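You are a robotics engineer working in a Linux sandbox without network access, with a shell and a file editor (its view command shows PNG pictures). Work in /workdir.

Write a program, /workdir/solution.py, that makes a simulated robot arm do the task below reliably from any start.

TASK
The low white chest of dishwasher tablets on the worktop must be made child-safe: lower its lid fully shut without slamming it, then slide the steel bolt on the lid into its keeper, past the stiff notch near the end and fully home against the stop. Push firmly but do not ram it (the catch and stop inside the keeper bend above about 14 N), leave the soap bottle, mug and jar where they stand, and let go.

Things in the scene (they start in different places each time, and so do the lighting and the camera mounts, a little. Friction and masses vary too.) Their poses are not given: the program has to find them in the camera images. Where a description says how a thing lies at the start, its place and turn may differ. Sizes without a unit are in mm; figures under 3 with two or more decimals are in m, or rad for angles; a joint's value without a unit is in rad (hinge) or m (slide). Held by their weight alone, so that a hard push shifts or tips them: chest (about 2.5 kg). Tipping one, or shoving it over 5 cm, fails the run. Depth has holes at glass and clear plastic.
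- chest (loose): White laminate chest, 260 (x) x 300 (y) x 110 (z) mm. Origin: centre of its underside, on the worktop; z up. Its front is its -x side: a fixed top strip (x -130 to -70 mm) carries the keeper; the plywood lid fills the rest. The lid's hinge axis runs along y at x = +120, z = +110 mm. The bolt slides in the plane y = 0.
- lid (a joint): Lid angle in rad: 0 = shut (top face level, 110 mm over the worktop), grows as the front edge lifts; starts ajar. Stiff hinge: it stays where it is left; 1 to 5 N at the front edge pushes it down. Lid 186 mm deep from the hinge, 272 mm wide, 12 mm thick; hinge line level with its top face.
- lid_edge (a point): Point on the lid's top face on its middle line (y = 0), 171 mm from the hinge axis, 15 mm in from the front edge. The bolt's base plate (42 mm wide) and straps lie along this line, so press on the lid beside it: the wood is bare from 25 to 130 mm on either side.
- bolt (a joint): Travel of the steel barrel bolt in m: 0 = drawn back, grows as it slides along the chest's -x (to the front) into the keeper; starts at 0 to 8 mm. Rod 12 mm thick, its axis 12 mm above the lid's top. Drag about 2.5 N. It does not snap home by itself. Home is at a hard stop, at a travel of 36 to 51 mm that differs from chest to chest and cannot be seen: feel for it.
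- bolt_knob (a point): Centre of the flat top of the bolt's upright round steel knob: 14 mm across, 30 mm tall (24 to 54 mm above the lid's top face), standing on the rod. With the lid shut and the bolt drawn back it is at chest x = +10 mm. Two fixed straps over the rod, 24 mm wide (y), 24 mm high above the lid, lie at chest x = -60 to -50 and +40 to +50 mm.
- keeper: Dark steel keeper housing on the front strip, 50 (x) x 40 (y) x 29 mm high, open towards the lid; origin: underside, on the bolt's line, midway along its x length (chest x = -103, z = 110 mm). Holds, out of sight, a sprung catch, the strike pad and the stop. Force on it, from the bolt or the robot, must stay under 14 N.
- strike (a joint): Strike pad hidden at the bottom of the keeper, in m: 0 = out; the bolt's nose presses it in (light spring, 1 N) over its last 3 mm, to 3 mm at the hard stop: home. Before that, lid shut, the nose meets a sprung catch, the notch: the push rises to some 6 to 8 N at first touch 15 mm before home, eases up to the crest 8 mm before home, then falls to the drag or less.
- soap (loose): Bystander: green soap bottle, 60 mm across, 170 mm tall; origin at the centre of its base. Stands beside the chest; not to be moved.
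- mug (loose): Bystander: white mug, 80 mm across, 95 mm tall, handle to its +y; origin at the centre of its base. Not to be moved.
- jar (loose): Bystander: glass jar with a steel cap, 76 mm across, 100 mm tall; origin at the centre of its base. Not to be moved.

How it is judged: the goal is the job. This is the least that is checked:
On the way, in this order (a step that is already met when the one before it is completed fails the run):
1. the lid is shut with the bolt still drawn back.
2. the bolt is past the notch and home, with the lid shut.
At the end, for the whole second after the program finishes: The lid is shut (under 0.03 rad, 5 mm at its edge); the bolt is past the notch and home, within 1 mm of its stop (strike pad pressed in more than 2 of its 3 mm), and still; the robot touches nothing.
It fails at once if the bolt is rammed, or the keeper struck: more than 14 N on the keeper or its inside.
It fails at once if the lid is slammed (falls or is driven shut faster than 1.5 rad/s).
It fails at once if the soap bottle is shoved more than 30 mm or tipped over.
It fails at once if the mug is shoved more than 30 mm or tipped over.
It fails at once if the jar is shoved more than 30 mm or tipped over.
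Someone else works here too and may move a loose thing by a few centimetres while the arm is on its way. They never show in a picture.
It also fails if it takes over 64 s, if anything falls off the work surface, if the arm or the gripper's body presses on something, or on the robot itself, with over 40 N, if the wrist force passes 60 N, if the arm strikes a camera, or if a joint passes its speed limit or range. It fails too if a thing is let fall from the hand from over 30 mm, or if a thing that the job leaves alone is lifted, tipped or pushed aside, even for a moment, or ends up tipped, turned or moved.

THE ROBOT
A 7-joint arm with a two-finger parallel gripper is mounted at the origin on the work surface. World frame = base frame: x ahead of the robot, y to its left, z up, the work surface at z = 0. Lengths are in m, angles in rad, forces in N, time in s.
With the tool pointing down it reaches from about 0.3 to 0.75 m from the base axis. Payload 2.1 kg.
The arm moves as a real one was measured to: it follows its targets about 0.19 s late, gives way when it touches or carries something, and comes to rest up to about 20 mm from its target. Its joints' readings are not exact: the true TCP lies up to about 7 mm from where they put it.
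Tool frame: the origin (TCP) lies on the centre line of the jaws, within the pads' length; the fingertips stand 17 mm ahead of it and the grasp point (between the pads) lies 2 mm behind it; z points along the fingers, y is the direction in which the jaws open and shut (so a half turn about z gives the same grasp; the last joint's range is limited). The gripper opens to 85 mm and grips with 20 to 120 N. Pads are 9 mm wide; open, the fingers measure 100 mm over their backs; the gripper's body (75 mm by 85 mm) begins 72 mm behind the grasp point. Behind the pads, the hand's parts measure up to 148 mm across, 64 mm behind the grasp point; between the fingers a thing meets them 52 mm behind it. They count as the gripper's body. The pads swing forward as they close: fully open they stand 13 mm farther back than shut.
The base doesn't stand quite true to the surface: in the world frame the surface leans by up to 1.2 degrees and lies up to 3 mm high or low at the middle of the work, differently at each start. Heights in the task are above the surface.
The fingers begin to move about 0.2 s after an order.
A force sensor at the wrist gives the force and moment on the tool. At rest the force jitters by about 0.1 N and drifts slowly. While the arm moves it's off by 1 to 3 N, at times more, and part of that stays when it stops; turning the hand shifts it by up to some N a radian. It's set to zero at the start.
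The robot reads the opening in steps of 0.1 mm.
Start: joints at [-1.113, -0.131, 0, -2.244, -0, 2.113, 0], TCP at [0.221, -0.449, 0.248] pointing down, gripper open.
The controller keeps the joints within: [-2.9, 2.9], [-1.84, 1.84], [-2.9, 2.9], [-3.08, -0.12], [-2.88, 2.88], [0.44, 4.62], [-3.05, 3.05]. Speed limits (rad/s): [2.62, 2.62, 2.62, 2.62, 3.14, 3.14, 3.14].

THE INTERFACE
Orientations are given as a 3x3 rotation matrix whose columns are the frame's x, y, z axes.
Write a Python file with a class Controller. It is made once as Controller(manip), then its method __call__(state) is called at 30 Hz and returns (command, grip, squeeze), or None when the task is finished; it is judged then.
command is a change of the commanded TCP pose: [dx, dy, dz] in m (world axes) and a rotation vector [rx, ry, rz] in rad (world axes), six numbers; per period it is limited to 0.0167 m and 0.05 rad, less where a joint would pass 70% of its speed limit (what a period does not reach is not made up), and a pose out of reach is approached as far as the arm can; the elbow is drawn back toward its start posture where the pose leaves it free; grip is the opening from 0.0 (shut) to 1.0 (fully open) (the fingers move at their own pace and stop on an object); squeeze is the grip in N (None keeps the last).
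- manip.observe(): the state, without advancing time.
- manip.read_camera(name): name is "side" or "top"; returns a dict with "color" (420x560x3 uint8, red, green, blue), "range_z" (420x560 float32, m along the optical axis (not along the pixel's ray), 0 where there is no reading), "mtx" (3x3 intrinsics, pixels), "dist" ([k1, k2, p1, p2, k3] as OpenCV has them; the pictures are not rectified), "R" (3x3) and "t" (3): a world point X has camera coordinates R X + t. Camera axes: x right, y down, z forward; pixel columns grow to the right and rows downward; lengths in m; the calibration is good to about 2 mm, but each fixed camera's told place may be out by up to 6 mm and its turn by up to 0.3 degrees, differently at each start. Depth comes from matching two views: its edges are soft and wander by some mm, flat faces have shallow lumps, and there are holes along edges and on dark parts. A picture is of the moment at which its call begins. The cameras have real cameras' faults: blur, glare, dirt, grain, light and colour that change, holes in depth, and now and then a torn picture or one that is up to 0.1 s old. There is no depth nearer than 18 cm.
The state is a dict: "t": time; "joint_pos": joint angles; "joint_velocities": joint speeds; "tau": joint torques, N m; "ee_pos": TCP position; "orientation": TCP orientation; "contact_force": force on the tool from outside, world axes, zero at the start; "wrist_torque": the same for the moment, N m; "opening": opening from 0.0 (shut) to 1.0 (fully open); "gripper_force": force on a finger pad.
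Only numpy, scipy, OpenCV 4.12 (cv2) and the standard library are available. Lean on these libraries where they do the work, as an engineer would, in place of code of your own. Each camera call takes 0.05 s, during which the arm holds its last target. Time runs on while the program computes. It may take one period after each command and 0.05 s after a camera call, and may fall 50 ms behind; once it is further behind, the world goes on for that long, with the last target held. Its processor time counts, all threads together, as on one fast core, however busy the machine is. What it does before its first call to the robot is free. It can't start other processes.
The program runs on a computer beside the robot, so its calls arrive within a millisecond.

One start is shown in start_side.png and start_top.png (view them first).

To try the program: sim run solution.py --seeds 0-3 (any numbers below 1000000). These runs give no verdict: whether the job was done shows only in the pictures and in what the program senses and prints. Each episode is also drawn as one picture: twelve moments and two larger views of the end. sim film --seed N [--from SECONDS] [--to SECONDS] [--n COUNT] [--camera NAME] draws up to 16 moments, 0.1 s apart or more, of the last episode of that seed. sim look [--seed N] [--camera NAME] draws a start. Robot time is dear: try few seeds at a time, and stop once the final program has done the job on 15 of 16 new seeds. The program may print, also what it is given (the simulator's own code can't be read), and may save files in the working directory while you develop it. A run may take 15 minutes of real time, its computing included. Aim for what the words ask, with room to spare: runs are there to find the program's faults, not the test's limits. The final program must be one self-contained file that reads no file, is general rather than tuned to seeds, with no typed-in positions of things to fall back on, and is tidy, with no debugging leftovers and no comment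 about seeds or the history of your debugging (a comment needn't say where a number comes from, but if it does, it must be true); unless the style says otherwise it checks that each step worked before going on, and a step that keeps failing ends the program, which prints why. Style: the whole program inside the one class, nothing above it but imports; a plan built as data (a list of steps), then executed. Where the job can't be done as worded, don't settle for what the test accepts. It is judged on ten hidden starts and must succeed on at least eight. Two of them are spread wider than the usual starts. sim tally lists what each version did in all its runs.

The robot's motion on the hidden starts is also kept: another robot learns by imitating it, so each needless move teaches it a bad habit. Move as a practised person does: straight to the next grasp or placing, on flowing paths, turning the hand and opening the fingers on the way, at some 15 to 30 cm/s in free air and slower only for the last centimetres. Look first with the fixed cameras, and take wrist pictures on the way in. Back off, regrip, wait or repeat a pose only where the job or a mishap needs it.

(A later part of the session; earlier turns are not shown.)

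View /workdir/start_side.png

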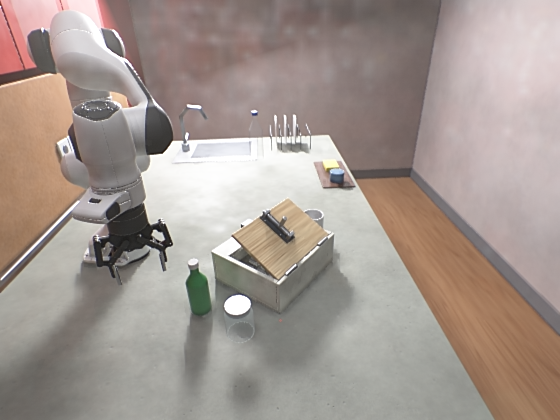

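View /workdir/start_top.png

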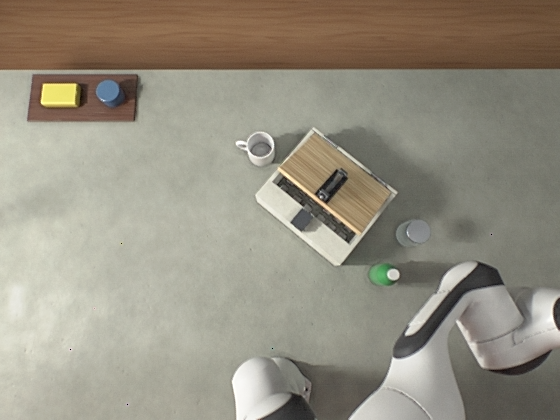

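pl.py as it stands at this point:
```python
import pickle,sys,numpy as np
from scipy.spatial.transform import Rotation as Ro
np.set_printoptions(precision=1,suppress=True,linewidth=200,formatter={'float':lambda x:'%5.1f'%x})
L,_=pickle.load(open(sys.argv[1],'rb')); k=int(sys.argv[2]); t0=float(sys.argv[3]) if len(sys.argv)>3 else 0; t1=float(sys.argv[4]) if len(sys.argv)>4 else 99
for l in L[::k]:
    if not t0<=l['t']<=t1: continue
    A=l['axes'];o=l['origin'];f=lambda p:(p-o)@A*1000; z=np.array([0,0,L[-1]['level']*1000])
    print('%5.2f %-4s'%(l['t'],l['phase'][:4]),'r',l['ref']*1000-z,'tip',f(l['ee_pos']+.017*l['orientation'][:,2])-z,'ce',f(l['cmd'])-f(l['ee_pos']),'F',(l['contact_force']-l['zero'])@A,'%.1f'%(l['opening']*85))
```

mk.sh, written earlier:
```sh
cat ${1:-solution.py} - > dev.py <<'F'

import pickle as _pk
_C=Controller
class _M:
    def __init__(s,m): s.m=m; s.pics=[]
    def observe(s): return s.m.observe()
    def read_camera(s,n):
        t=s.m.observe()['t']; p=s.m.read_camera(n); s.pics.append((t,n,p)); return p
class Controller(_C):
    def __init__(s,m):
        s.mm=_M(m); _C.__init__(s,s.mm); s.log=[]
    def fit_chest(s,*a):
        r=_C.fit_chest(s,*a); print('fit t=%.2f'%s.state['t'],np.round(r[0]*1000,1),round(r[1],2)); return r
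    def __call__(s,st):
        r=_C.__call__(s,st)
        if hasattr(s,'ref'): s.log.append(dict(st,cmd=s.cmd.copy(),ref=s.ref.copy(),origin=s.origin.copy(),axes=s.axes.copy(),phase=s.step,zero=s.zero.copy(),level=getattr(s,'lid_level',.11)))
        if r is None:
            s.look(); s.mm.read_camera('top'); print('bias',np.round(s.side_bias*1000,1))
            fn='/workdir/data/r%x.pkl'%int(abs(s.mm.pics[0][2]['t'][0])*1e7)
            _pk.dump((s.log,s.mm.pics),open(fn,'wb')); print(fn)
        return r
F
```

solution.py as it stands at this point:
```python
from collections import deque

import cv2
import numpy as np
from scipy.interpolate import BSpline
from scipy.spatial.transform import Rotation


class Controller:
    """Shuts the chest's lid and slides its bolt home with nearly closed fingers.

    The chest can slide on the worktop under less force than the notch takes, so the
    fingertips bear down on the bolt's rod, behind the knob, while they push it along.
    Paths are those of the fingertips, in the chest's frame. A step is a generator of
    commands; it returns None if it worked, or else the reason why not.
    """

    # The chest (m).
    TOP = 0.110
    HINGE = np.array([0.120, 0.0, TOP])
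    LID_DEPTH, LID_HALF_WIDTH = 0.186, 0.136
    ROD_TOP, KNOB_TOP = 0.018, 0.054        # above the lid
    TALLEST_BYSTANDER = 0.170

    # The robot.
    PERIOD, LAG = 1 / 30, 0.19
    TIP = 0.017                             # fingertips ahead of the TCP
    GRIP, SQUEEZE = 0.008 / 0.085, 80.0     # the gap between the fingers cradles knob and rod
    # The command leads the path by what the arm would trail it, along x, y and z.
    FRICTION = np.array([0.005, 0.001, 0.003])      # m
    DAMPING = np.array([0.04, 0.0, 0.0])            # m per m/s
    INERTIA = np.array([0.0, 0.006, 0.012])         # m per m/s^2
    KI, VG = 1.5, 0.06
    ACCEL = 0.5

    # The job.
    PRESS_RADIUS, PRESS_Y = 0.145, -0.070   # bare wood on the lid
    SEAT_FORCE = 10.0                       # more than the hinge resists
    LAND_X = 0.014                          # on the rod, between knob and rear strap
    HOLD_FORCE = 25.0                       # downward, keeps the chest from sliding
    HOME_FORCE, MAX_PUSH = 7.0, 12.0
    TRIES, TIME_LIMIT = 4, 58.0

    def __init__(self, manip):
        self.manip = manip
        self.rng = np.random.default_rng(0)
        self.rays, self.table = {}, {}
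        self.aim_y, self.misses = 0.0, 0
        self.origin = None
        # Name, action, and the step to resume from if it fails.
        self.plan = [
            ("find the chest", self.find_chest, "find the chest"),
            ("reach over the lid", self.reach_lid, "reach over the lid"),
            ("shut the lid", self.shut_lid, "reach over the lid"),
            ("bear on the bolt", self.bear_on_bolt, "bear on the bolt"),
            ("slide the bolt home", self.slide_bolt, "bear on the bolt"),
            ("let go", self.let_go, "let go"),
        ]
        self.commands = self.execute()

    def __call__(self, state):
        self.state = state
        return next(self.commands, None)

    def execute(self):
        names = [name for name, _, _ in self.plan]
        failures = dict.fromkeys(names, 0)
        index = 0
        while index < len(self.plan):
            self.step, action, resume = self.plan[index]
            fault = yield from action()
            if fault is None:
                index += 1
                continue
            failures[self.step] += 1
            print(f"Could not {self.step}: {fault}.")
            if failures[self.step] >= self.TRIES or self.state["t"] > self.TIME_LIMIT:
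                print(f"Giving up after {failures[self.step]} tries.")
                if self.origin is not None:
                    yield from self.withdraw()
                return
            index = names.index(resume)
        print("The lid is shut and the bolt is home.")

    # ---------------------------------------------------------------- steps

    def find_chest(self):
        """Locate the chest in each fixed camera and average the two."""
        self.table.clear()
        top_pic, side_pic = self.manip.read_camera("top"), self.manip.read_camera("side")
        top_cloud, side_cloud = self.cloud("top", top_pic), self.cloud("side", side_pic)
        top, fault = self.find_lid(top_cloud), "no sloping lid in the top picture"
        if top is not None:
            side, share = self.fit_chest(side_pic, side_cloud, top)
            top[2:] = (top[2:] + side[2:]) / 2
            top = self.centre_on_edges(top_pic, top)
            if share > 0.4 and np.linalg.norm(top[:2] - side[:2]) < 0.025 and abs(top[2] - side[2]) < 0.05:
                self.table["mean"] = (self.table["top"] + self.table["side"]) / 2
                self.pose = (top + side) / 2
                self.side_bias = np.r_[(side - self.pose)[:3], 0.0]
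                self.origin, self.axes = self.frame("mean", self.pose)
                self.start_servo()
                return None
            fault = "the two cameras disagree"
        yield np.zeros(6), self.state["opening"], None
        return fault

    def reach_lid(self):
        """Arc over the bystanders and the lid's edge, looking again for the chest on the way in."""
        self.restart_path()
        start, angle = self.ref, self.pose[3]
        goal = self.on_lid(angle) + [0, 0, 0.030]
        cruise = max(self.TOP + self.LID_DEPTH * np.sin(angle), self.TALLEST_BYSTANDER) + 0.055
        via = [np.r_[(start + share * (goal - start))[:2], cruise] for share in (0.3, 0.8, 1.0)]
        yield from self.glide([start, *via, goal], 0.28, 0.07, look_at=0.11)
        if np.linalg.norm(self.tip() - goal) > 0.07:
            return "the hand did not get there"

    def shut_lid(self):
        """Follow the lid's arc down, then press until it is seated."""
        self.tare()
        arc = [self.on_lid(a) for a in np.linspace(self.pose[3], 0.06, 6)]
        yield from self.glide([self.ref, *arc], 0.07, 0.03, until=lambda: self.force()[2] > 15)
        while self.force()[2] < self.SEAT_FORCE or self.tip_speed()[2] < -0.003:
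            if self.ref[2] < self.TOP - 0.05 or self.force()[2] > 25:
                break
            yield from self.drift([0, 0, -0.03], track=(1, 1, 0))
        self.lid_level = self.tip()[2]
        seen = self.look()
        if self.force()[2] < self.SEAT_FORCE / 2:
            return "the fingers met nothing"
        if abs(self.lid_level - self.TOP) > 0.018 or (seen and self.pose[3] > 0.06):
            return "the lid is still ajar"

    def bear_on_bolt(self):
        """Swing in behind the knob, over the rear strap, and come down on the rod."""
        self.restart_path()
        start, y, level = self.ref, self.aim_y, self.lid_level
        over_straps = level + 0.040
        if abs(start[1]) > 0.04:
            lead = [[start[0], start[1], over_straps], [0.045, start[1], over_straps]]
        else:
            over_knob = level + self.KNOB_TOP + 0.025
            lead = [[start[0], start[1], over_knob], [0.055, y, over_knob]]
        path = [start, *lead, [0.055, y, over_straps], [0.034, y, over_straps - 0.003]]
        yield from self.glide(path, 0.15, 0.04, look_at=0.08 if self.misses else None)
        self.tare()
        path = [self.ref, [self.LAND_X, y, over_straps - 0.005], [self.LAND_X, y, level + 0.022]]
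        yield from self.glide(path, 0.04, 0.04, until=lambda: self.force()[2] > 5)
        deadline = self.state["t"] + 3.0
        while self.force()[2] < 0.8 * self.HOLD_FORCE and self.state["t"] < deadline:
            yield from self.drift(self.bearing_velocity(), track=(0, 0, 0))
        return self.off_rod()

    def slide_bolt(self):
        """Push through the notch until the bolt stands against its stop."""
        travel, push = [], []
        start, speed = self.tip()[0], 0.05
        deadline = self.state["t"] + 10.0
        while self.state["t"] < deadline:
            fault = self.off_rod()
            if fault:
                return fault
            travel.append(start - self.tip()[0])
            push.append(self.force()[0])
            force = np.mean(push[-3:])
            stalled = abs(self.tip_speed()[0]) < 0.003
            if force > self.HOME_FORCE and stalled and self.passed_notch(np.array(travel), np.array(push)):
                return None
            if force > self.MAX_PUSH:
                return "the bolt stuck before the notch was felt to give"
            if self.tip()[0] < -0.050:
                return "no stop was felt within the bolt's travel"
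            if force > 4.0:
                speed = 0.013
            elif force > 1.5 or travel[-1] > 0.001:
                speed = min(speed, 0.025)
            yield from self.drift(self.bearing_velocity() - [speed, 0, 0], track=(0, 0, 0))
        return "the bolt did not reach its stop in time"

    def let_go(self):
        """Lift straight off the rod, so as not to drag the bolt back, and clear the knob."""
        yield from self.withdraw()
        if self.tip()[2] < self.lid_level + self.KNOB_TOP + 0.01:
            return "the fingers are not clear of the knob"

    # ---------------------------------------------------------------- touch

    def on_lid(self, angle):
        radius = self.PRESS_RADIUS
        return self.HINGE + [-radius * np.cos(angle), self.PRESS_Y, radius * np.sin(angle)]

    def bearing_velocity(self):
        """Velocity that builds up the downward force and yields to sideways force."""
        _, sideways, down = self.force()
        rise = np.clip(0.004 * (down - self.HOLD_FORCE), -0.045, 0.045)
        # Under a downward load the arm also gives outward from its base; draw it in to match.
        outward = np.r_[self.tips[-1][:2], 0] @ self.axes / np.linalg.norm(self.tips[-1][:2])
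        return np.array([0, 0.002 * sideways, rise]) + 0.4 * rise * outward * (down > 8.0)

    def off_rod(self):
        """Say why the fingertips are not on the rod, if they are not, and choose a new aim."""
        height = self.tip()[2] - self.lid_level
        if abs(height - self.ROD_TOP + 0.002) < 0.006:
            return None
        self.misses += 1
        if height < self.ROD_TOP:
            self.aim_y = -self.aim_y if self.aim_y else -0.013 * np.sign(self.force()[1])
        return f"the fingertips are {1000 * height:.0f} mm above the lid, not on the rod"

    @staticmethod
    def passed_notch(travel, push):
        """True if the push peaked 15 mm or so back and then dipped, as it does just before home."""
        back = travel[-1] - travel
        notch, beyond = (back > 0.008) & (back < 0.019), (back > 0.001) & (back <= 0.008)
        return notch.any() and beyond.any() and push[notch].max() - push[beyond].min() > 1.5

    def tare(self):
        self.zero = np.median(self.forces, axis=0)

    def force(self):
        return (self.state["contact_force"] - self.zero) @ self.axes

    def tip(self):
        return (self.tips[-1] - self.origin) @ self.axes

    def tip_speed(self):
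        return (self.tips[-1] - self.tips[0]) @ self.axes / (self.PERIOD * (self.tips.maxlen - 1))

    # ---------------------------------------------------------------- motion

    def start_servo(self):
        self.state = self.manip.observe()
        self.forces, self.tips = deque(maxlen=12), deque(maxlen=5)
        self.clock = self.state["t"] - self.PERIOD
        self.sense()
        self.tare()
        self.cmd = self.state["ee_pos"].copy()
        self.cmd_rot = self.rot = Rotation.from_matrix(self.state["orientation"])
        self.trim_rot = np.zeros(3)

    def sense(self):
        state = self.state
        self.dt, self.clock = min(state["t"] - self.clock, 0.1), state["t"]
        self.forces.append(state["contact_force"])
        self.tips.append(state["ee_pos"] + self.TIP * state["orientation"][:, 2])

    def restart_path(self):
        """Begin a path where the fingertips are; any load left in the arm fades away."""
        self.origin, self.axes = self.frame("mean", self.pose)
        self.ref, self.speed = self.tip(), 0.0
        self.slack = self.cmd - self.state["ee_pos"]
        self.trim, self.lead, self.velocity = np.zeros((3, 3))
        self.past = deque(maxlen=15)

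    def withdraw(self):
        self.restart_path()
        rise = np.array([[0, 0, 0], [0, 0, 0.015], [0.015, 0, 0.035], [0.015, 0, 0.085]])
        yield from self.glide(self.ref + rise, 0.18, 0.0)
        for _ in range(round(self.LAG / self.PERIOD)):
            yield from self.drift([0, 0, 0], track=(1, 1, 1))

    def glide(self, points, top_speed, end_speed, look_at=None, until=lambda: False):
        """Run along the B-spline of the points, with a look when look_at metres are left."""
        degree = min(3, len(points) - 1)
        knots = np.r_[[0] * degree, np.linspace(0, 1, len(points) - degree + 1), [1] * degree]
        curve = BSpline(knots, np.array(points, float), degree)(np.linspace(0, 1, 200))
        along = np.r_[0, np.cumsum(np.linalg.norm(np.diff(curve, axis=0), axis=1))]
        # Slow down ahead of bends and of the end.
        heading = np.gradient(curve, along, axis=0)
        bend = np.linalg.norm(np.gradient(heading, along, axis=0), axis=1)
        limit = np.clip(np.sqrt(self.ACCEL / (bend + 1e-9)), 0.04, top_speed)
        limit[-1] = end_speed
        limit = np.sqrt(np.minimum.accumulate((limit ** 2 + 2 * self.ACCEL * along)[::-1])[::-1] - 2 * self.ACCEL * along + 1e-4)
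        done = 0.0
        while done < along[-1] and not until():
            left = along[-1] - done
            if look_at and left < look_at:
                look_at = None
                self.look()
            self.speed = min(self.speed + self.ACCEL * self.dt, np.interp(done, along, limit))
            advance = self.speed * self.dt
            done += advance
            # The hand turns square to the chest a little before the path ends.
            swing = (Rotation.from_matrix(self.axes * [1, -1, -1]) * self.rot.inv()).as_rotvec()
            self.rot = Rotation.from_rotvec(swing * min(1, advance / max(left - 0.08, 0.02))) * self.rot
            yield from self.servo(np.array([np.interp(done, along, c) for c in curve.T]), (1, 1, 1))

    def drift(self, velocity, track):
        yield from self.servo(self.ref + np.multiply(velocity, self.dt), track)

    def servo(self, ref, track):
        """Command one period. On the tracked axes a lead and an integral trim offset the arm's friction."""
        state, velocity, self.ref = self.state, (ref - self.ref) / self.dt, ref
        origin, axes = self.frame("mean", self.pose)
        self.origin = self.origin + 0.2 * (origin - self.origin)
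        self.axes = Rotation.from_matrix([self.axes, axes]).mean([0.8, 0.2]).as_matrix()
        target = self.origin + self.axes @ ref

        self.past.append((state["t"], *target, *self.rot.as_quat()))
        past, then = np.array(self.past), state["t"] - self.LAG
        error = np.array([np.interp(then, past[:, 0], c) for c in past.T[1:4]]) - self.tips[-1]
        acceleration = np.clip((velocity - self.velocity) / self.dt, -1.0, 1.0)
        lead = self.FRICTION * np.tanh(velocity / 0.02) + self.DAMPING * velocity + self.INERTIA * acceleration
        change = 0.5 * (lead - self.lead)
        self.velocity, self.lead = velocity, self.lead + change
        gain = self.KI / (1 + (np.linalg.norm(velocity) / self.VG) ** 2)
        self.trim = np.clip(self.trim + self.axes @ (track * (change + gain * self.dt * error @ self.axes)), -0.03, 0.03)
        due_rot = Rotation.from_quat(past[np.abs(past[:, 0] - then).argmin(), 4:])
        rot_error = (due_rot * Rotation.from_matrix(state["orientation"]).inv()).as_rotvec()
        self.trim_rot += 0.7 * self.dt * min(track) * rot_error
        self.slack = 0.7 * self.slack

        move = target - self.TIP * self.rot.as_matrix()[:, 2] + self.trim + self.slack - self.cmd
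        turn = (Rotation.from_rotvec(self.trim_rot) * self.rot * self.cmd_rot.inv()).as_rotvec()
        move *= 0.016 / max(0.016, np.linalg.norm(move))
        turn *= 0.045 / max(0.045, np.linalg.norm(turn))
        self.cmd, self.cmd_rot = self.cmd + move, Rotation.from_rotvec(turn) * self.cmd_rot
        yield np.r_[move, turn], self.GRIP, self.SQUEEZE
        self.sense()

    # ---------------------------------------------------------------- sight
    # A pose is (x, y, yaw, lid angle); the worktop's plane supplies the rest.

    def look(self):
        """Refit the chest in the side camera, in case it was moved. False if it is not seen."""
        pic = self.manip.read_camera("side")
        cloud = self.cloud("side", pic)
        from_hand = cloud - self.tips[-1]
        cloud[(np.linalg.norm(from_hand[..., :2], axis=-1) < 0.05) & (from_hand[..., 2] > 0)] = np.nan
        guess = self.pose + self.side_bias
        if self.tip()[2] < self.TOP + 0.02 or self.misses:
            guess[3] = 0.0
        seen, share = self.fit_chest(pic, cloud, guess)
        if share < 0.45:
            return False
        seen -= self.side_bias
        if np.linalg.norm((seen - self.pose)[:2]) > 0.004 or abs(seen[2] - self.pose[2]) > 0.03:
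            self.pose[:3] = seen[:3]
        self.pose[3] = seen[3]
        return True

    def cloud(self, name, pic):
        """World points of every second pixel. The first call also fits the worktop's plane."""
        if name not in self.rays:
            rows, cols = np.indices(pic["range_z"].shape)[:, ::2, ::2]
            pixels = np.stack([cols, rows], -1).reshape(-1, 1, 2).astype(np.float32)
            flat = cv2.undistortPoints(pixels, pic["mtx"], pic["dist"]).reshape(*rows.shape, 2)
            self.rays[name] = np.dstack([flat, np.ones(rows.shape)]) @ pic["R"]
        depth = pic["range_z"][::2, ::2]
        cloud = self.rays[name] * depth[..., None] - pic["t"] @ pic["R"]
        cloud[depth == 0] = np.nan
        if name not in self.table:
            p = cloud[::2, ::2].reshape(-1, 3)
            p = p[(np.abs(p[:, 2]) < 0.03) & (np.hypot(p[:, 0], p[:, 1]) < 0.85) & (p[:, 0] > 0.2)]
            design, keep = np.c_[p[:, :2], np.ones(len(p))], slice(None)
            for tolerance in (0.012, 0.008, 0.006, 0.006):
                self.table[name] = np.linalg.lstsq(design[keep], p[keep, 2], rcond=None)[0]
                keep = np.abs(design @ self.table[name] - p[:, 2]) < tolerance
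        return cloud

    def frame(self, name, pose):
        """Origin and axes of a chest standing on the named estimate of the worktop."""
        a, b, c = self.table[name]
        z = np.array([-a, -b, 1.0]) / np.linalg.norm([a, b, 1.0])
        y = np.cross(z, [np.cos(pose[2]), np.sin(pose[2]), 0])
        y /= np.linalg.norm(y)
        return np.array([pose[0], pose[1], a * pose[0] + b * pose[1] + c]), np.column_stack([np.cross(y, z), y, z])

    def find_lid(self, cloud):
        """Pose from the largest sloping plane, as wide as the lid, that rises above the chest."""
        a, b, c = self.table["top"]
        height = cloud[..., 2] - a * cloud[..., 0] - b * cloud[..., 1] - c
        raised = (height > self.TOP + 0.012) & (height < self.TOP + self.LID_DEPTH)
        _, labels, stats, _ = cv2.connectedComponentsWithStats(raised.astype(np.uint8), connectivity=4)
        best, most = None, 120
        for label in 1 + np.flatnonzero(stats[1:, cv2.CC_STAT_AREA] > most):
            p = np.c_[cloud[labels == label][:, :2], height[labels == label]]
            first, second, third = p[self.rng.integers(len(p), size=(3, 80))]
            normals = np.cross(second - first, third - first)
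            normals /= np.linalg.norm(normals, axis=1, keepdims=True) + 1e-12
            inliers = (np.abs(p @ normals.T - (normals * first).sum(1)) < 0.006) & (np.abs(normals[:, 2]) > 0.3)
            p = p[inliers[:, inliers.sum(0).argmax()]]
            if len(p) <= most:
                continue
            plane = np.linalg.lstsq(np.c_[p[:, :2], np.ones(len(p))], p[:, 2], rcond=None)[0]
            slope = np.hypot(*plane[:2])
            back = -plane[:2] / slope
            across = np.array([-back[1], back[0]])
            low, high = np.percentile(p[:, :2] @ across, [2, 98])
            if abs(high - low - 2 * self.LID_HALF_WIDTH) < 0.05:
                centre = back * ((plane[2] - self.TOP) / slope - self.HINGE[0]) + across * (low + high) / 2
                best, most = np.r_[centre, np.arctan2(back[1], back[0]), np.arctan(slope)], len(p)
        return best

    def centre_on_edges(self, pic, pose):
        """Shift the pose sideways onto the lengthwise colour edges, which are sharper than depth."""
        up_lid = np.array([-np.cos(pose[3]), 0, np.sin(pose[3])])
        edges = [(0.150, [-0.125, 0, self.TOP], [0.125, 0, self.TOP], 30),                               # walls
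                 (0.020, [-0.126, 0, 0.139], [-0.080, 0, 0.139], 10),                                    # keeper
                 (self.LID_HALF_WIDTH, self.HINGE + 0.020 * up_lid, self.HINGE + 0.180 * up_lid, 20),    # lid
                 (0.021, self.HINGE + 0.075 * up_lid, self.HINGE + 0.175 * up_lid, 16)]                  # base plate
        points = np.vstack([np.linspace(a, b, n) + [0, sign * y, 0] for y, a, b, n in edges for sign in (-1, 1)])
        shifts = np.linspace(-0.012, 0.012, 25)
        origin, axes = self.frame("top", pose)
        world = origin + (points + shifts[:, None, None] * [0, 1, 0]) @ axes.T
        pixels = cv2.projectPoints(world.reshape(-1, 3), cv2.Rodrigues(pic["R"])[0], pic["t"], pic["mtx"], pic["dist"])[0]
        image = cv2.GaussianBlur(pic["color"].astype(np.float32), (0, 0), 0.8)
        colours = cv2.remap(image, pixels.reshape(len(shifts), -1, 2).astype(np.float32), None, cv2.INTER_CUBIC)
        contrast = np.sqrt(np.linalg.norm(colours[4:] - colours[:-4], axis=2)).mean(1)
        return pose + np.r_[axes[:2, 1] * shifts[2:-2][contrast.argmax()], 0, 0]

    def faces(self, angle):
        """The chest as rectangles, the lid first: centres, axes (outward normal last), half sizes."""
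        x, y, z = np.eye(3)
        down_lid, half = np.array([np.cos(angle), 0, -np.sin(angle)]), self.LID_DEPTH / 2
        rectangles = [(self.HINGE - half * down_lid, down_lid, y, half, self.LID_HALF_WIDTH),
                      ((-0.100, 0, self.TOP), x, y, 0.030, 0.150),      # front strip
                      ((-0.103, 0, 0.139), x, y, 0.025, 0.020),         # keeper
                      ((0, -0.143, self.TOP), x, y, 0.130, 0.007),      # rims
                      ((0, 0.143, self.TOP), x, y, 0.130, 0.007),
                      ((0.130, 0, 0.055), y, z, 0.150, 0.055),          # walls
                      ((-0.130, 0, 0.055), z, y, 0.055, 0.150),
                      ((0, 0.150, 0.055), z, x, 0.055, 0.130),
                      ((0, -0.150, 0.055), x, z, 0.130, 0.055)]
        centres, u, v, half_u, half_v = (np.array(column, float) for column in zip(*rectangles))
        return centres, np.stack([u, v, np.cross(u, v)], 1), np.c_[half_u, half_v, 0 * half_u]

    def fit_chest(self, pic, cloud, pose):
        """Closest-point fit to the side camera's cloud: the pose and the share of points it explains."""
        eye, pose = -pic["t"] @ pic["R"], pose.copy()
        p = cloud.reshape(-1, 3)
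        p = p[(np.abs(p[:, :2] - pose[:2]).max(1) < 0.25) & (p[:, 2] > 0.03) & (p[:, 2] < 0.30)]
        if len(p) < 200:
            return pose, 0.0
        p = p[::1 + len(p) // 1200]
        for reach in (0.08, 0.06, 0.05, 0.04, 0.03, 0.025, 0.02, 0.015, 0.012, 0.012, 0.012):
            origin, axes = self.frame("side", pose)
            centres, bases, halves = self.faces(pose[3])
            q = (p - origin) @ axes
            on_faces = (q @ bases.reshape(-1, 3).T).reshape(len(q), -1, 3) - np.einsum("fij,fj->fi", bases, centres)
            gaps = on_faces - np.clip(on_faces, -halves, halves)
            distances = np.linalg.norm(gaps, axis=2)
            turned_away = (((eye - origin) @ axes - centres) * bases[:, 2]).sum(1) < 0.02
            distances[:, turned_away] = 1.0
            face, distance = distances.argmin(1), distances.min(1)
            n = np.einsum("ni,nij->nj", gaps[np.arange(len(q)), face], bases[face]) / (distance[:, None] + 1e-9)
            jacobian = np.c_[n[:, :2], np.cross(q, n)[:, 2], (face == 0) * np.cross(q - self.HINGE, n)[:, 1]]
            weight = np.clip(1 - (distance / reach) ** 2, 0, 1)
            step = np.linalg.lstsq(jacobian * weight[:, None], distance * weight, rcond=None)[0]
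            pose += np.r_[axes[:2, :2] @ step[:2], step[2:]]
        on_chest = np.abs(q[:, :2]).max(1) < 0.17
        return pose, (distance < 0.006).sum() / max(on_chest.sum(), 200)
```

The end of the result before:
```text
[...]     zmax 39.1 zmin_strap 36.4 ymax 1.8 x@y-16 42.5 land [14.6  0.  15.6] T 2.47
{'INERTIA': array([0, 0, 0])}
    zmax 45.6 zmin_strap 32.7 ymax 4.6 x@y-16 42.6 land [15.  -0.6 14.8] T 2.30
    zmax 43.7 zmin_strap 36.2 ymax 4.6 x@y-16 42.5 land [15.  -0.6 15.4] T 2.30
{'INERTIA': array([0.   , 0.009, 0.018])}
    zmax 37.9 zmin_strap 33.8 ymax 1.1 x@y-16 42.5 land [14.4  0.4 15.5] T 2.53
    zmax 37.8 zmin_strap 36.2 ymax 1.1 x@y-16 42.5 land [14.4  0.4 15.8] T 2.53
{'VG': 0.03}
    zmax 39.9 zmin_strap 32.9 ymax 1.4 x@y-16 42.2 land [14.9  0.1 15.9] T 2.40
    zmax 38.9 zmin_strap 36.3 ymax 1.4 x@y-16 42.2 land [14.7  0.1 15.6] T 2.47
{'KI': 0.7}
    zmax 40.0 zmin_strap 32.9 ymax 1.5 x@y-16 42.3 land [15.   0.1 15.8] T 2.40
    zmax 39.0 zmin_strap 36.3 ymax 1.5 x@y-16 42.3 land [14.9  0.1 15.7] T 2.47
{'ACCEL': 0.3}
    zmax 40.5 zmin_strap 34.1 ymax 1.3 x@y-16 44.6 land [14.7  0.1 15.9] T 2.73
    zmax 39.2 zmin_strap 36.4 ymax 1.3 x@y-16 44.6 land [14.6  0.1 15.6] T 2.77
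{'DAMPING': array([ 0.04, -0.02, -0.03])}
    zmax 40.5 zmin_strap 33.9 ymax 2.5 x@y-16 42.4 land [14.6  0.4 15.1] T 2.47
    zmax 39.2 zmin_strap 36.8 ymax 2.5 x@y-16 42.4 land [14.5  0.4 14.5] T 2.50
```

```bash
cd /workdir; python3 - <<'E'
s=open('solution.py').read()
def rep(a,b):
    global s
    assert s.count(a)==1,a
    s=s.replace(a,b)
rep("    KI, VG = 1.5, 0.06\n","")
rep("gain = self.KI / (1 + (np.linalg.norm(velocity) / self.VG) ** 2)","gain = 1.5 / (1 + (np.linalg.norm(velocity) / 0.06) ** 2)     # learn mostly when slow")
rep("self.pose[3], 0.06, 6)","self.pose[3], 0.13, 6)")
rep("[0, 0, -0.03], track","[0, 0, -0.035], track")
rep('''        if np.linalg.norm((seen - self.pose)[:2]) > 0.004 or abs(seen[2] - self.pose[2]) > 0.03:
''','''        shift = np.r_[(seen - self.pose)[:2] @ self.axes[:2, :2], seen[2] - self.pose[2]]
        if np.any(np.abs(shift) > [0.008, 0.003, 0.04]):     # more than the fit's own scatter
''')
open('solution.py','w').write(s)
E
sh mk.sh; sim run dev.py --seeds 5-10 > out.txt; grep -v -e peaks -e printed -e drawn out.txt; grep peaks out.txt; python3 plot.py $(grep -o '/workdir/data/r.*pkl' out.txt)
```

View /workdir/pics/plot.png

```text
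seed 5: ran (12.93 s)
    fit t=0.00 [ 539.3  -14.5 -176.6  506.6] 0.78
    fit t=1.77 [ 542.1  -15.  -187.9  494.6] 0.78
    fit t=4.55 [ 548.6  -16.9 -171.7    9.3] 0.86
    The lid is shut and the bolt is home.
    fit t=11.53 [ 541.9  -15.8 -173.8    3.3] 0.87
    bias [-1.2  0.1 -1.3  0. ]
    /workdir/data/r4b88c.pkl
seed 6: ran (12.03 s)
    fit t=0.00 [ 578.  -126.4   20.2  394.5] 0.79
    fit t=1.60 [ 581.  -126.1   22.9  385.2] 0.79
    fit t=4.18 [ 586.5 -125.9   16.8   -5.5] 0.87
    The lid is shut and the bolt is home.
    fit t=10.63 [ 5.825e+02 -1.252e+02  2.360e+01 -4.000e-01] 0.87
    bias [-1.5  1.3 -2.9  0. ]
    /workdir/data/r6315f.pkl
seed 7: ran (13.27 s)
    fit t=0.00 [561.5 192.3  15.6 550.1] 0.64
    fit t=2.40 [562.2 192.2  34.2 534. ] 0.67
    fit t=5.32 [567.9 191.1   9.3  13.5] 0.8
    The lid is shut and the bolt is home.
    fit t=11.87 [560.8 191.9  21.1   2.5] 0.83
    bias [-0.   1.8 -2.9  0. ]
    /workdir/data/r880e9.pkl
seed 8: ran (12.73 s)
    fit t=0.00 [ 522.3   54.7 -209.1  539.7] 0.85
    fit t=1.93 [ 522.    54.6 -208.8  540.9] 0.84
    fit t=4.82 [ 521.6   54.  -210.9    7.7] 0.89
    The lid is shut and the bolt is home.
    fit t=11.33 [ 520.2   53.  -200.4    7. ] 0.88
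    bias [-1.7 -1.1  2.4  0. ]
    /workdir/data/r29b19.pkl
seed 9: ran (12.9 s)
    fit t=0.00 [ 516.4 -150.2 -257.4  583.6] 0.85
    fit t=1.43 [ 516.3 -150.  -249.8  581.7] 0.84
    fit t=4.42 [ 516.5 -150.5 -250.3   -4.6] 0.91
    The lid is shut and the bolt is home.
    fit t=11.50 [ 514.7 -150.  -250.2    2.2] 0.92
    bias [-7.5 -0.5 -1.   0. ]
    /workdir/data/r1094a.pkl
seed 10: ran (12.2 s)
    fit t=0.00 [ 545.   -31.9 -407.3  356.7] 0.85
    fit t=1.67 [ 543.9  -31.7 -411.2  359.8] 0.83
    fit t=4.22 [ 546.   -31.7 -405.9    8.6] 0.89
    The lid is shut and the bolt is home.
    fit t=10.80 [ 544.2  -31.5 -412.1   10.1] 0.89
    bias [-2.4  4.4  4.5  0. ]
    /workdir/data/r684d9.pkl
6 run
  peaks (forces smoothed over 0.04 s; joint_speed as a share of its limit): {'wrist_N': 25.98, 'joint_speed': 0.22}
  peaks (forces smoothed over 0.04 s; joint_speed as a share of its limit): {'wrist_N': 25.38, 'joint_speed': 0.23}
  peaks (forces smoothed over 0.04 s; joint_speed as a share of its limit): {'wrist_N': 26.0, 'joint_speed': 0.22}
  peaks (forces smoothed over 0.04 s; joint_speed as a share of its limit): {'wrist_N': 25.98, 'joint_speed': 0.21}
  peaks (forces smoothed over 0.04 s; joint_speed as a share of its limit): {'wrist_N': 26.16, 'joint_speed': 0.23}
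  peaks (forces smoothed over 0.04 s; joint_speed as a share of its limit): {'wrist_N': 25.86, 'joint_speed': 0.22}
/workdir/data/r4b88c.pkl end tip [-19.5  -2.6  14.5] Fend [ 7.1  0.3 24. ] maxFx 7.7 level 111.3 open 8.1 T 11.5
/workdir/data/r6315f.pkl end tip [-25.5  -1.   16.5] Fend [ 7.  -0.2 23.9] maxFx 7.4 level 111.9 open 7.9 T 10.6
/workdir/data/r880e9.pkl end tip [-10.3  -3.8  14.8] Fend [ 7.2  0.1 23.9] maxFx 7.9 level 112.5 open 8.1 T 11.9
/workdir/data/r29b19.pkl end tip [-22.3   1.7  14.8] Fend [ 6.9  0.1 24. ] maxFx 7.5 level 111.2 open 8.1 T 11.3
/workdir/data/r1094a.pkl end tip [-24.3  -4.2  14.2] Fend [ 7.1 -0.  24.2] maxFx 7.9 level 113.3 open 8.1 T 11.5
/workdir/data/r684d9.pkl end tip [-13.2  -3.3  15.4] Fend [ 7.1 -0.4 24.2] maxFx 7.6 level 109.7 open 7.9 T 10.8
```

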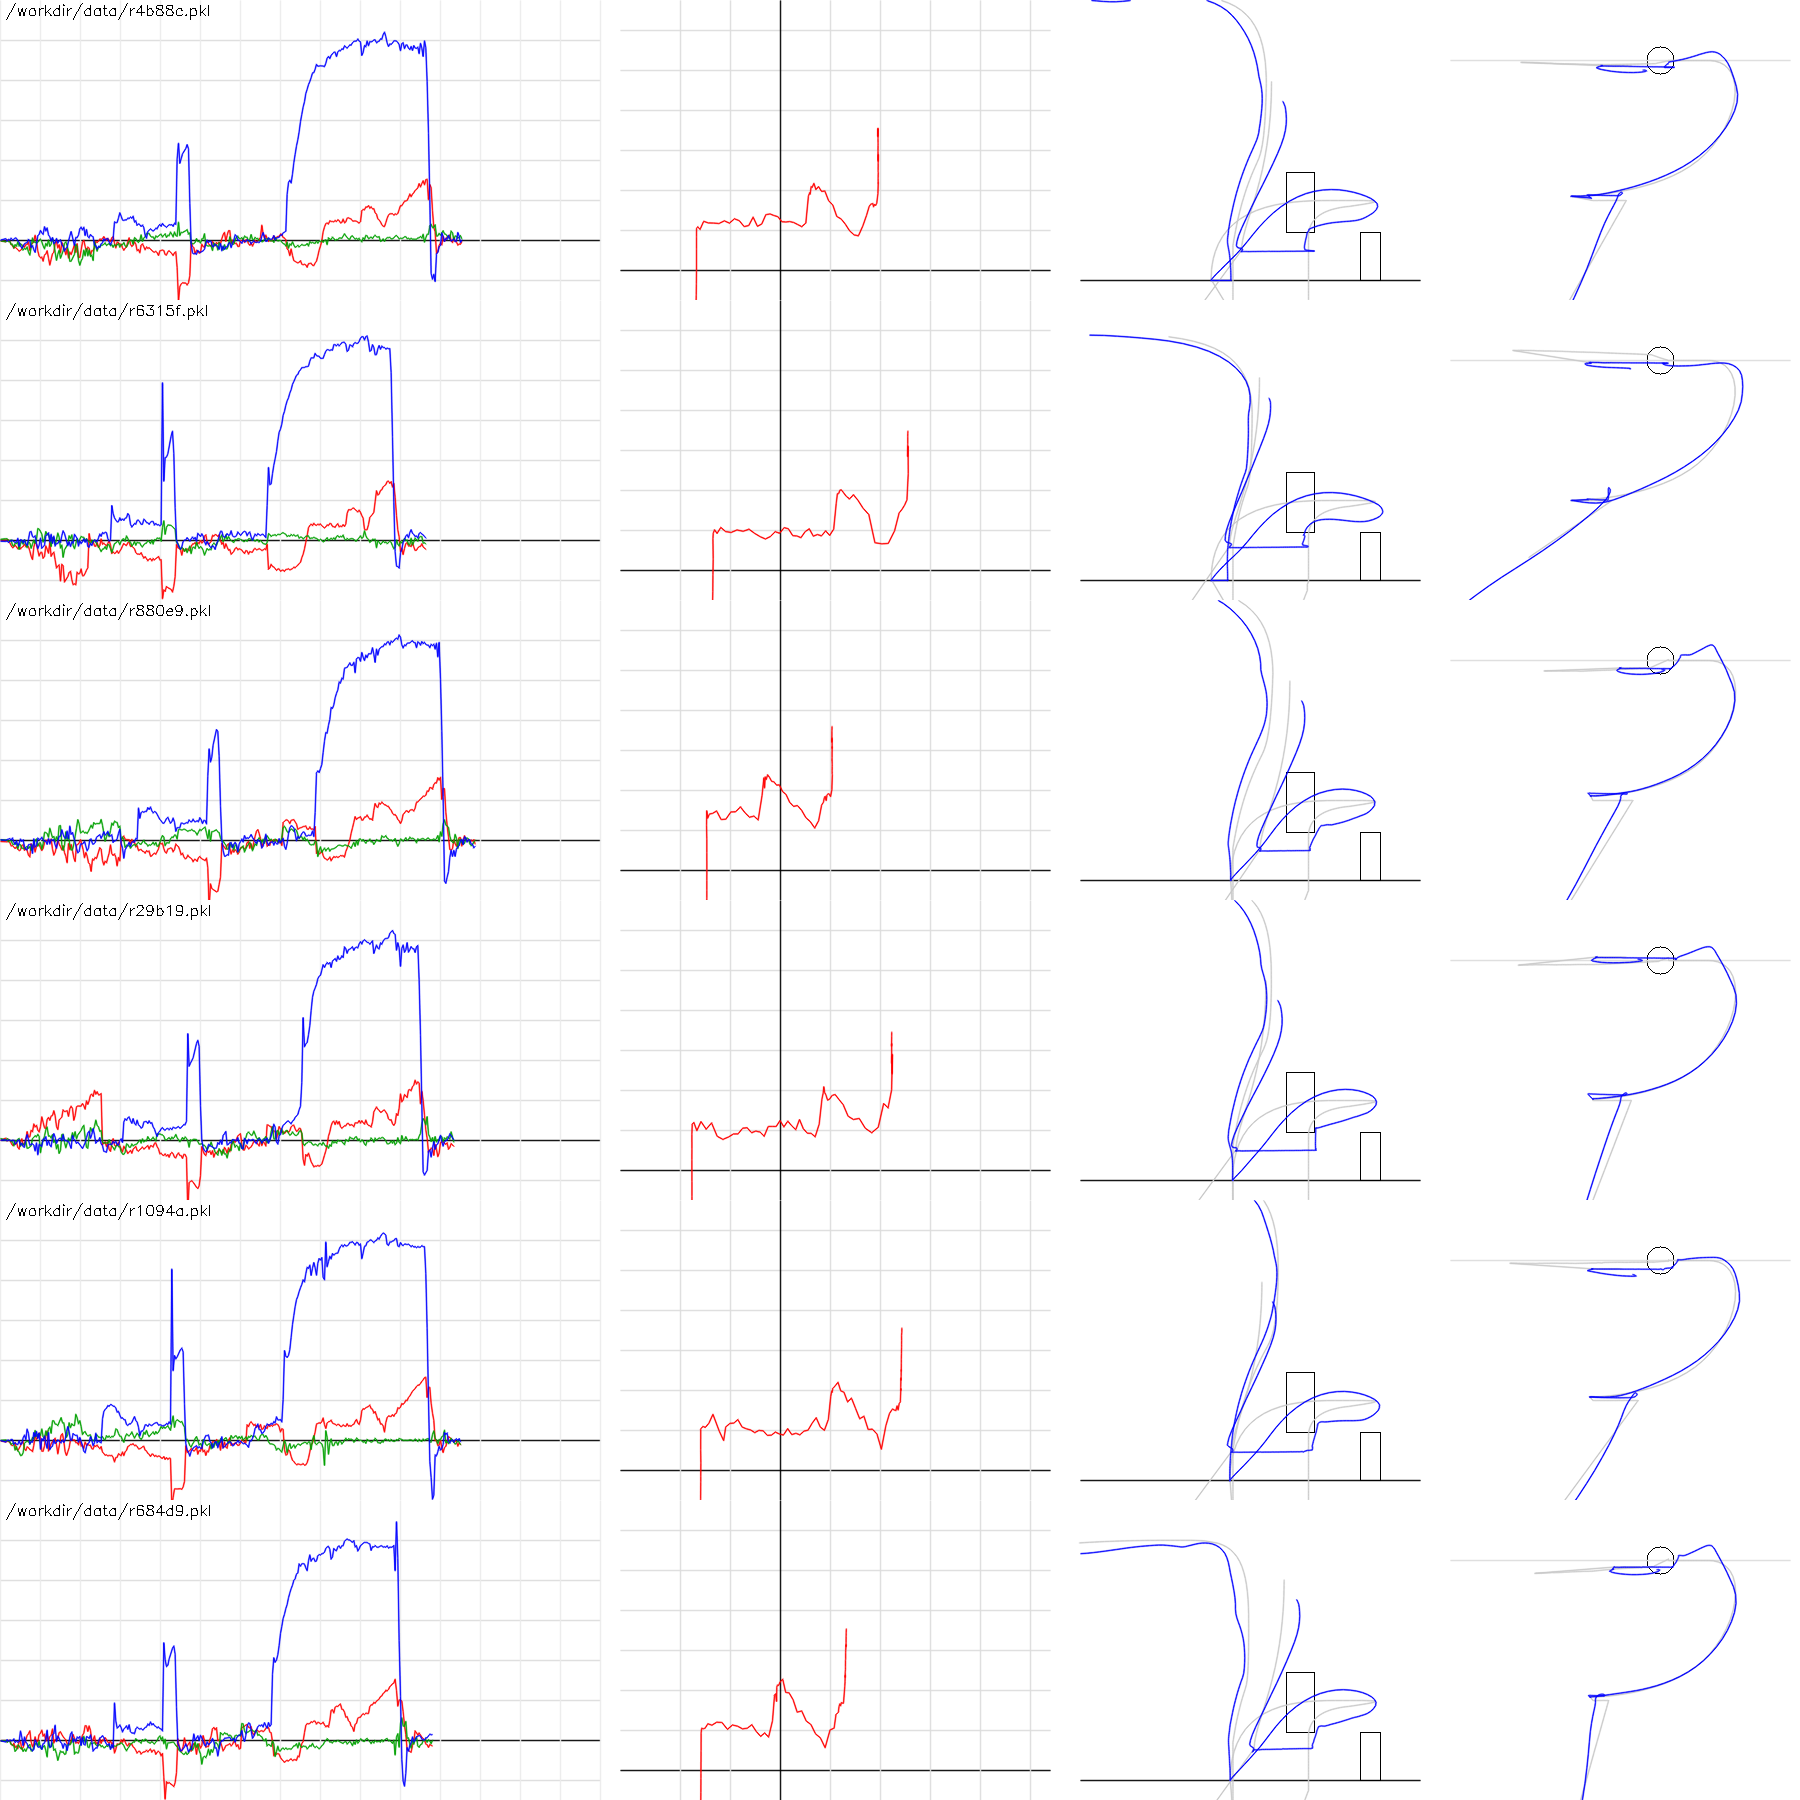

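```bash
cd /workdir; python3 pl.py data/r1094a.pkl 1 10.5 11.3; python3 pl.py data/r6315f.pkl 1 9.6 10.4;python3 pl.py data/r880e9.pkl 1 10.9 11.6
cat > p2.py <<'E'
import pickle,glob,numpy as np,solution,sys
np.set_printoptions(precision=1,suppress=True,linewidth=200)
rng=np.random.default_rng(0)
for f in sorted(glob.glob('data/r*.pkl')):
    L,pics=pickle.load(open(f,'rb'))
    class M:
        q=[]
        def read_camera(s,n): return s.q.pop(0)
        def observe(s): return L[0]
    m=M(); m.q=[pics[0][2],pics[1][2]]; c=solution.Controller(m); c.state=L[0]; list(c.find_chest()); p0=c.pose.copy(); out=[]
    last=[0]; fc=c.fit_chest
    def fit(*a): last[0]=fc(*a); return last[0]
    c.fit_chest=fit
    for t,n,p in pics[2:4]:
        l=min(L,key=lambda l:abs(l['t']-t)); c.tips.append(l['ee_pos']+.017*l['orientation'][:,2]); E=[];Q=[]
        for k in range(21):
            a=rng.uniform(0,7); c.pose=p0+(k>0)*np.array([.045*np.cos(a),.045*np.sin(a),rng.uniform(-.15,.15),0]); m.q=[p]; c.look()
            e=last[0][0]-c.side_bias-p0; E.append(np.r_[e[:2]@c.axes[:2,:2],e[2]]*1000);Q.append(last[0][1])
        E=np.array(E); out+=[E[0],abs(E[1:]).max(0),round(min(Q),2),'|']
    print(f[5:11],*out)
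E
python3 p2.py
```

```text
10.50 slid r [-65.3  -1.4 -40.5] tip [-24.3  -4.2  14.2] ce [-44.2   2.1 -46.5] F [  7.1  -0.0  24.2] 8.1
10.53 let  r [-24.3  -4.2  14.8] tip [-24.3  -4.2  14.2] ce [-34.3   1.5 -33.9] F [  7.4  -0.1  24.3] 8.1
10.57 let  r [-24.2  -4.2  15.9] tip [-24.3  -4.2  14.2] ce [-24.7   1.0 -21.1] F [  7.6   0.2  24.2] 8.1
10.60 let  r [-24.1  -4.2  17.5] tip [-24.3  -4.2  14.2] ce [-15.2   0.6  -8.2] F [  7.9   0.0  24.2] 8.1
10.63 let  r [-23.7  -4.2  19.7] tip [-24.2  -4.2  14.4] ce [ -6.8   0.2   2.5] F [  7.9   0.1  20.9] 8.1
10.67 let  r [-23.1  -4.2  22.4] tip [-23.9  -4.2  14.8] ce [ -2.2   0.1   8.3] F [  5.4   0.2  14.1] 8.1
10.70 let  r [-22.3  -4.2  25.7] tip [-23.9  -4.2  15.3] ce [  2.0   0.0  13.4] F [  6.7   0.2   5.1] 8.1
10.73 let  r [-21.1  -4.2  29.4] tip [-24.1  -4.3  16.0] ce [  5.7   0.0  18.1] F [  6.6  -0.2  -2.6] 8.1
10.77 let  r [-19.8  -4.2  33.6] tip [-25.0  -4.6  16.4] ce [  9.5   0.3  23.1] F [  4.7  -0.2  -4.6] 8.1
10.80 let  r [-18.3  -4.2  38.4] tip [-25.9  -4.9  16.9] ce [ 12.9   0.5  28.3] F [  3.4   0.7  -7.3] 8.1
10.83 let  r [-16.7  -4.2  43.7] tip [-26.5  -5.1  17.7] ce [ 15.7   0.7  33.6] F [  2.5   1.2  -6.8] 8.1
10.87 let  r [-15.2  -4.2  49.5] tip [-26.3  -5.1  19.0] ce [ 17.5   0.7  38.2] F [ -0.0   0.3  -1.8] 7.9
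10.90 let  r [-13.8  -4.2  55.4] tip [-25.7  -5.3  21.4] ce [ 18.2   0.8  39.5] F [  0.0   0.0  -1.9] 7.9
10.93 let  r [-12.6  -4.2  61.3] tip [-24.3  -5.5  24.9] ce [ 17.9   1.1  40.7] F [ -0.6  -0.4  -1.4] 7.9
10.97 let  r [-11.6  -4.2  67.2] tip [-22.3  -5.9  29.6] ce [ 16.5   1.5  41.5] F [ -0.6   0.1  -0.7] 7.9
11.00 let  r [-10.8  -4.2  73.1] tip [-19.8  -6.4  35.0] ce [ 14.4   2.0  41.7] F [  0.1   0.1  -1.2] 7.9
11.03 let  r [-10.2  -4.2  78.5] tip [-17.1  -6.8  40.8] ce [ 11.6   2.4  38.0] F [ -1.0   0.5  -1.0] 7.9
11.07 let  r [ -9.8  -4.2  83.3] tip [-14.2  -7.2  46.7] ce [  8.3   2.8  35.3] F [ -1.5   0.5  -0.5] 7.9
11.10 let  r [ -9.6  -4.2  87.5] tip [-11.5  -7.5  52.5] ce [  4.9   3.1  32.9] F [ -0.9   1.3   1.0] 7.9
11.13 let  r [ -9.4  -4.2  91.1] tip [ -9.0  -7.7  57.9] ce [  1.7   3.4  30.6] F [ -0.7  -0.3   0.8] 7.9
11.17 let  r [ -9.3  -4.2  94.1] tip [ -6.8  -7.8  63.0] ce [ -1.3   3.5  28.4] F [ -0.1  -0.1   0.9] 7.9
11.20 let  r [ -9.3  -4.2  96.5] tip [ -5.0  -7.9  67.4] ce [ -3.7   3.7  26.2] F [  0.5  -0.4  -0.1] 7.9
11.23 let  r [ -9.3  -4.2  98.3] tip [ -3.7  -7.9  71.4] ce [ -5.6   3.8  24.0] F [  0.4   0.0  -0.3] 7.9
11.27 let  r [ -9.3  -4.2  99.2] tip [ -2.8  -7.9  74.9] ce [ -7.0   3.9  20.6] F [  0.3   0.3  -0.0] 7.9
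11.30 let  r [ -9.3  -4.2  99.2] tip [ -2.4  -7.8  77.9] ce [ -7.9   4.1  15.6] F [ -0.0   0.0   0.1] 7.9
 9.60 slid r [-63.3   5.0 -38.2] tip [-25.5  -1.0  16.5] ce [-40.0   6.9 -46.2] F [  6.9  -0.3  24.1] 7.9
 9.63 slid r [-63.8   5.0 -38.3] tip [-25.5  -1.0  16.5] ce [-40.5   6.9 -46.3] F [  7.0  -0.2  23.9] 7.9
 9.67 let  r [-25.5  -1.0  17.0] tip [-25.5  -1.0  16.5] ce [-31.1   5.0 -33.4] F [  7.4  -0.4  24.0] 7.9
 9.70 let  r [-25.5  -1.0  18.1] tip [-25.5  -1.0  16.5] ce [-22.1   3.4 -20.3] F [  7.4  -0.3  24.0] 7.9
 9.73 let  r [-25.3  -1.0  19.8] tip [-25.5  -1.0  16.5] ce [-13.1   2.0  -7.1] F [  7.2  -0.1  24.0] 7.9
 9.77 let  r [-24.9  -1.0  22.0] tip [-25.5  -1.0  16.7] ce [ -6.1   1.0   2.6] F [  7.3  -0.2  21.0] 7.9
 9.80 let  r [-24.3  -1.0  24.7] tip [-25.0  -1.1  17.2] ce [ -1.7   0.6   8.2] F [  6.7  -0.7  13.0] 7.9
 9.83 let  r [-23.5  -1.0  27.9] tip [-24.6  -1.2  17.9] ce [  1.8   0.4  13.2] F [  7.1  -1.0   4.8] 7.9
 9.87 let  r [-22.4  -1.0  31.7] tip [-24.7  -1.4  18.4] ce [  5.3   0.3  18.0] F [  5.4  -0.8  -1.4] 7.9
 9.90 let  r [-21.0  -1.0  35.9] tip [-25.7  -1.4  18.8] ce [  9.1   0.2  23.0] F [  3.1   0.0  -3.2] 7.9
 9.93 let  r [-19.6  -1.0  40.7] tip [-27.0  -1.4  19.2] ce [ 12.9   0.2  28.3] F [  1.3  -0.5  -3.3] 7.9
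 9.97 let  r [-18.0  -1.0  46.0] tip [-27.6  -1.6  20.2] ce [ 15.7   0.3  33.4] F [  0.5  -0.7  -3.5] 7.9
10.00 let  r [-16.4  -1.0  51.8] tip [-27.5  -1.9  22.1] ce [ 17.4   0.7  37.3] F [ -1.4  -0.1  -1.6] 7.9
10.03 let  r [-15.0  -1.0  57.6] tip [-27.0  -2.2  25.0] ce [ 18.3   1.0  38.1] F [ -1.0  -0.3  -1.1] 7.9
10.07 let  r [-13.8  -1.0  63.5] tip [-25.8  -2.6  28.8] ce [ 18.2   1.3  39.2] F [ -1.8  -0.1  -0.2] 7.9
10.10 let  r [-12.8  -1.0  69.5] tip [-24.0  -2.8  33.4] ce [ 17.0   1.6  39.9] F [ -1.0   0.3   0.1] 7.9
10.13 let  r [-12.0  -1.0  75.4] tip [-21.7  -3.1  38.8] ce [ 15.2   1.9  40.1] F [ -0.4  -0.0   0.6] 7.9
10.17 let  r [-11.4  -1.0  80.8] tip [-19.2  -3.3  44.5] ce [ 12.6   2.1  36.6] F [ -0.3   0.1   0.7] 7.9
10.20 let  r [-11.0  -1.0  85.6] tip [-16.8  -3.4  50.3] ce [  9.7   2.3  33.9] F [ -0.7  -0.5   0.3] 7.9
10.23 let  r [-10.8  -1.0  89.8] tip [-14.4  -3.6  56.1] ce [  6.6   2.4  31.5] F [ -0.7  -0.5   1.0] 7.9
10.27 let  r [-10.6  -1.0  93.4] tip [-12.2  -3.6  61.6] ce [  3.7   2.5  29.2] F [ -0.8   0.3   1.3] 7.9
10.30 let  r [-10.6  -1.0  96.4] tip [-10.2  -3.7  66.7] ce [  1.0   2.6  26.8] F [ -0.3  -0.6   0.9] 7.9
10.33 let  r [-10.5  -1.0  98.8] tip [ -8.4  -3.8  71.1] ce [ -1.3   2.7  24.6] F [ -0.8  -0.2   0.7] 7.9
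10.37 let  r [-10.5  -1.0 100.6] tip [ -7.0  -3.8  75.0] ce [ -3.2   2.9  22.5] F [ -1.2   0.3   0.5] 7.9
10.40 let  r [-10.5  -1.0 101.5] tip [ -6.0  -3.9  78.4] ce [ -4.7   3.1  19.1] F [ -1.2   0.1   0.6] 7.9
10.90 let  r [-10.3  -3.8  15.3] tip [-10.3  -3.8  14.8] ce [-30.9  -3.7 -33.5] F [  7.2   0.3  24.7] 8.1
10.93 let  r [-10.2  -3.8  16.4] tip [-10.3  -3.8  14.8] ce [-22.0  -2.7 -20.3] F [  7.8   0.6  23.0] 8.1
10.97 let  r [-10.1  -3.8  18.1] tip [-10.3  -3.7  14.7] ce [-13.0  -1.9  -7.0] F [  7.6  -0.2  24.8] 8.1
11.00 let  r [ -9.7  -3.8  20.3] tip [-10.2  -3.7  15.0] ce [ -6.1  -1.2   2.5] F [  7.9   1.1  20.2] 8.1
11.03 let  r [ -9.1  -3.8  23.0] tip [ -9.9  -3.7  15.4] ce [ -1.7  -0.9   8.3] F [  5.1   0.5  13.7] 8.1
11.07 let  r [ -8.3  -3.8  26.2] tip [ -9.8  -3.8  15.9] ce [  2.2  -0.6  13.5] F [  6.5   2.0   5.4] 8.1
11.10 let  r [ -7.2  -3.8  30.0] tip [-10.0  -3.9  16.4] ce [  5.8  -0.3  18.3] F [  6.5   2.6  -5.1] 8.1
11.13 let  r [ -5.8  -3.8  34.2] tip [-10.8  -4.3  16.5] ce [  9.4   0.2  23.6] F [  3.6   1.9  -5.4] 8.1
11.17 let  r [ -4.3  -3.8  39.0] tip [-11.6  -4.7  16.7] ce [ 12.7   0.6  29.1] F [  1.9   1.8  -4.6] 8.1
11.20 let  r [ -2.8  -3.8  44.3] tip [-11.8  -5.0  17.6] ce [ 15.1   0.9  34.3] F [  0.4   1.6  -3.9] 8.1
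11.23 let  r [ -1.2  -3.8  50.1] tip [-11.6  -5.2  19.3] ce [ 16.8   1.2  38.4] F [ -1.1   0.5  -2.1] 7.9
11.27 let  r [  0.2  -3.8  55.9] tip [-10.9  -5.6  22.1] ce [ 17.5   1.5  39.4] F [ -1.2  -0.0  -1.2] 7.9
11.30 let  r [  1.4  -3.8  61.8] tip [ -9.4  -6.1  25.9] ce [ 17.0   2.0  40.3] F [ -1.0  -0.2  -2.0] 7.9
11.33 let  r [  2.4  -3.8  67.7] tip [ -7.3  -6.5  30.7] ce [ 15.6   2.3  41.0] F [  0.1  -0.3  -1.2] 7.9
11.37 let  r [  3.2  -3.8  73.7] tip [ -4.8  -6.8  36.2] ce [ 13.6   2.6  41.0] F [ -0.4   0.8  -2.0] 7.9
11.40 let  r [  3.8  -3.8  79.1] tip [ -2.1  -6.9  42.0] ce [ 10.8   2.8  37.4] F [ -0.7   0.2  -1.1] 7.9
11.43 let  r [  4.2  -3.8  83.8] tip [  0.7  -7.0  47.9] ce [  7.5   2.9  34.7] F [ -0.2  -1.0  -0.8] 7.9
11.47 let  r [  4.4  -3.8  88.1] tip [  3.3  -6.8  53.5] ce [  4.1   2.8  32.4] F [  0.4   0.1  -0.6] 7.9
11.50 let  r [  4.6  -3.8  91.7] tip [  5.7  -6.6  58.9] ce [  1.0   2.6  30.2] F [  0.4   0.1  -0.1] 7.9
11.53 let  r [  4.6  -3.8  94.7] tip [  7.8  -6.3  63.9] ce [ -1.9   2.3  28.0] F [ -0.7  -0.3   0.1] 7.9
11.57 let  r [  4.7  -3.8  97.1] tip [  9.6  -6.0  68.3] ce [ -4.2   2.0  26.0] F [ -0.0  -0.4  -0.5] 7.9
11.60 let  r [  4.7  -3.8  98.9] tip [ 10.8  -5.6  72.2] ce [ -6.0   1.7  23.8] F [  0.6  -0.4   0.4] 7.9
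r1094a [7.  2.5 8.6] [7.6 2.5 8.7] 0.84 | [7.4 2.2 8.1] [10.3  2.2 23.8] 0.78 |
r1c249 [ 1.1  9.4 -0.6] [2.5 9.5 2.2] 0.79 | [ 5.2  9.6 -4.1] [8.8 9.6 5.2] 0.83 |
r1e0d2 [  5.   -0.4 -18.9] [ 5.   0.4 18.9] 0.75 | [  5.3  -0.9 -16.5] [ 5.6  3.5 26.7] 0.78 |
r29b19 [ 1.2  1.3 -2. ] [1.3 1.2 3.6] 0.83 | [ 0.9  0.5 -4.2] [1.3 0.7 8.5] 0.89 |
r42e50 [ 4.1 -1.3 -1.1] [4.1 1.3 5.7] 0.85 | [ 3.7 -1.1 -5.2] [ 4.7  1.7 24.7] 0.85 |
r4b88c [ 4.1  0.2 -9.9] [ 4.2  0.2 11.7] 0.78 | [10.8 -0.6  6.2] [ 15.8  67.8 355.6] 0.49 |
r6315f [ 4.6 -1.1  5.7] [4.7 1.3 6.4] 0.78 | [10.  -1.  -0.5] [ 16.7  26.7 270. ] 0.65 |
r684d9 [ 2.9 -3.4 -8.4] [ 2.9  3.4 11.7] 0.83 | [ 4.7 -2.5 -3.2] [ 4.8  2.5 10. ] 0.88 |
r70b36 [-3.8 -3.9 -2.1] [3.9 3.9 2.6] 0.77 | [-4.8 -4.3  3.2] [4.8 4.3 5.5] 0.9 |
r7add6 [-3.4 -0.8 -9. ] [ 3.7  0.9 10.3] 0.74 | [ 1.4 -1.  -4.1] [  3.9  25.3 292.6] 0.61 |
r880e9 [ 0.7 -1.9 21.5] [ 0.7  1.9 21.6] 0.67 | [ 6.4 -3.1 -3.4] [7.  3.1 3.8] 0.8 |
```

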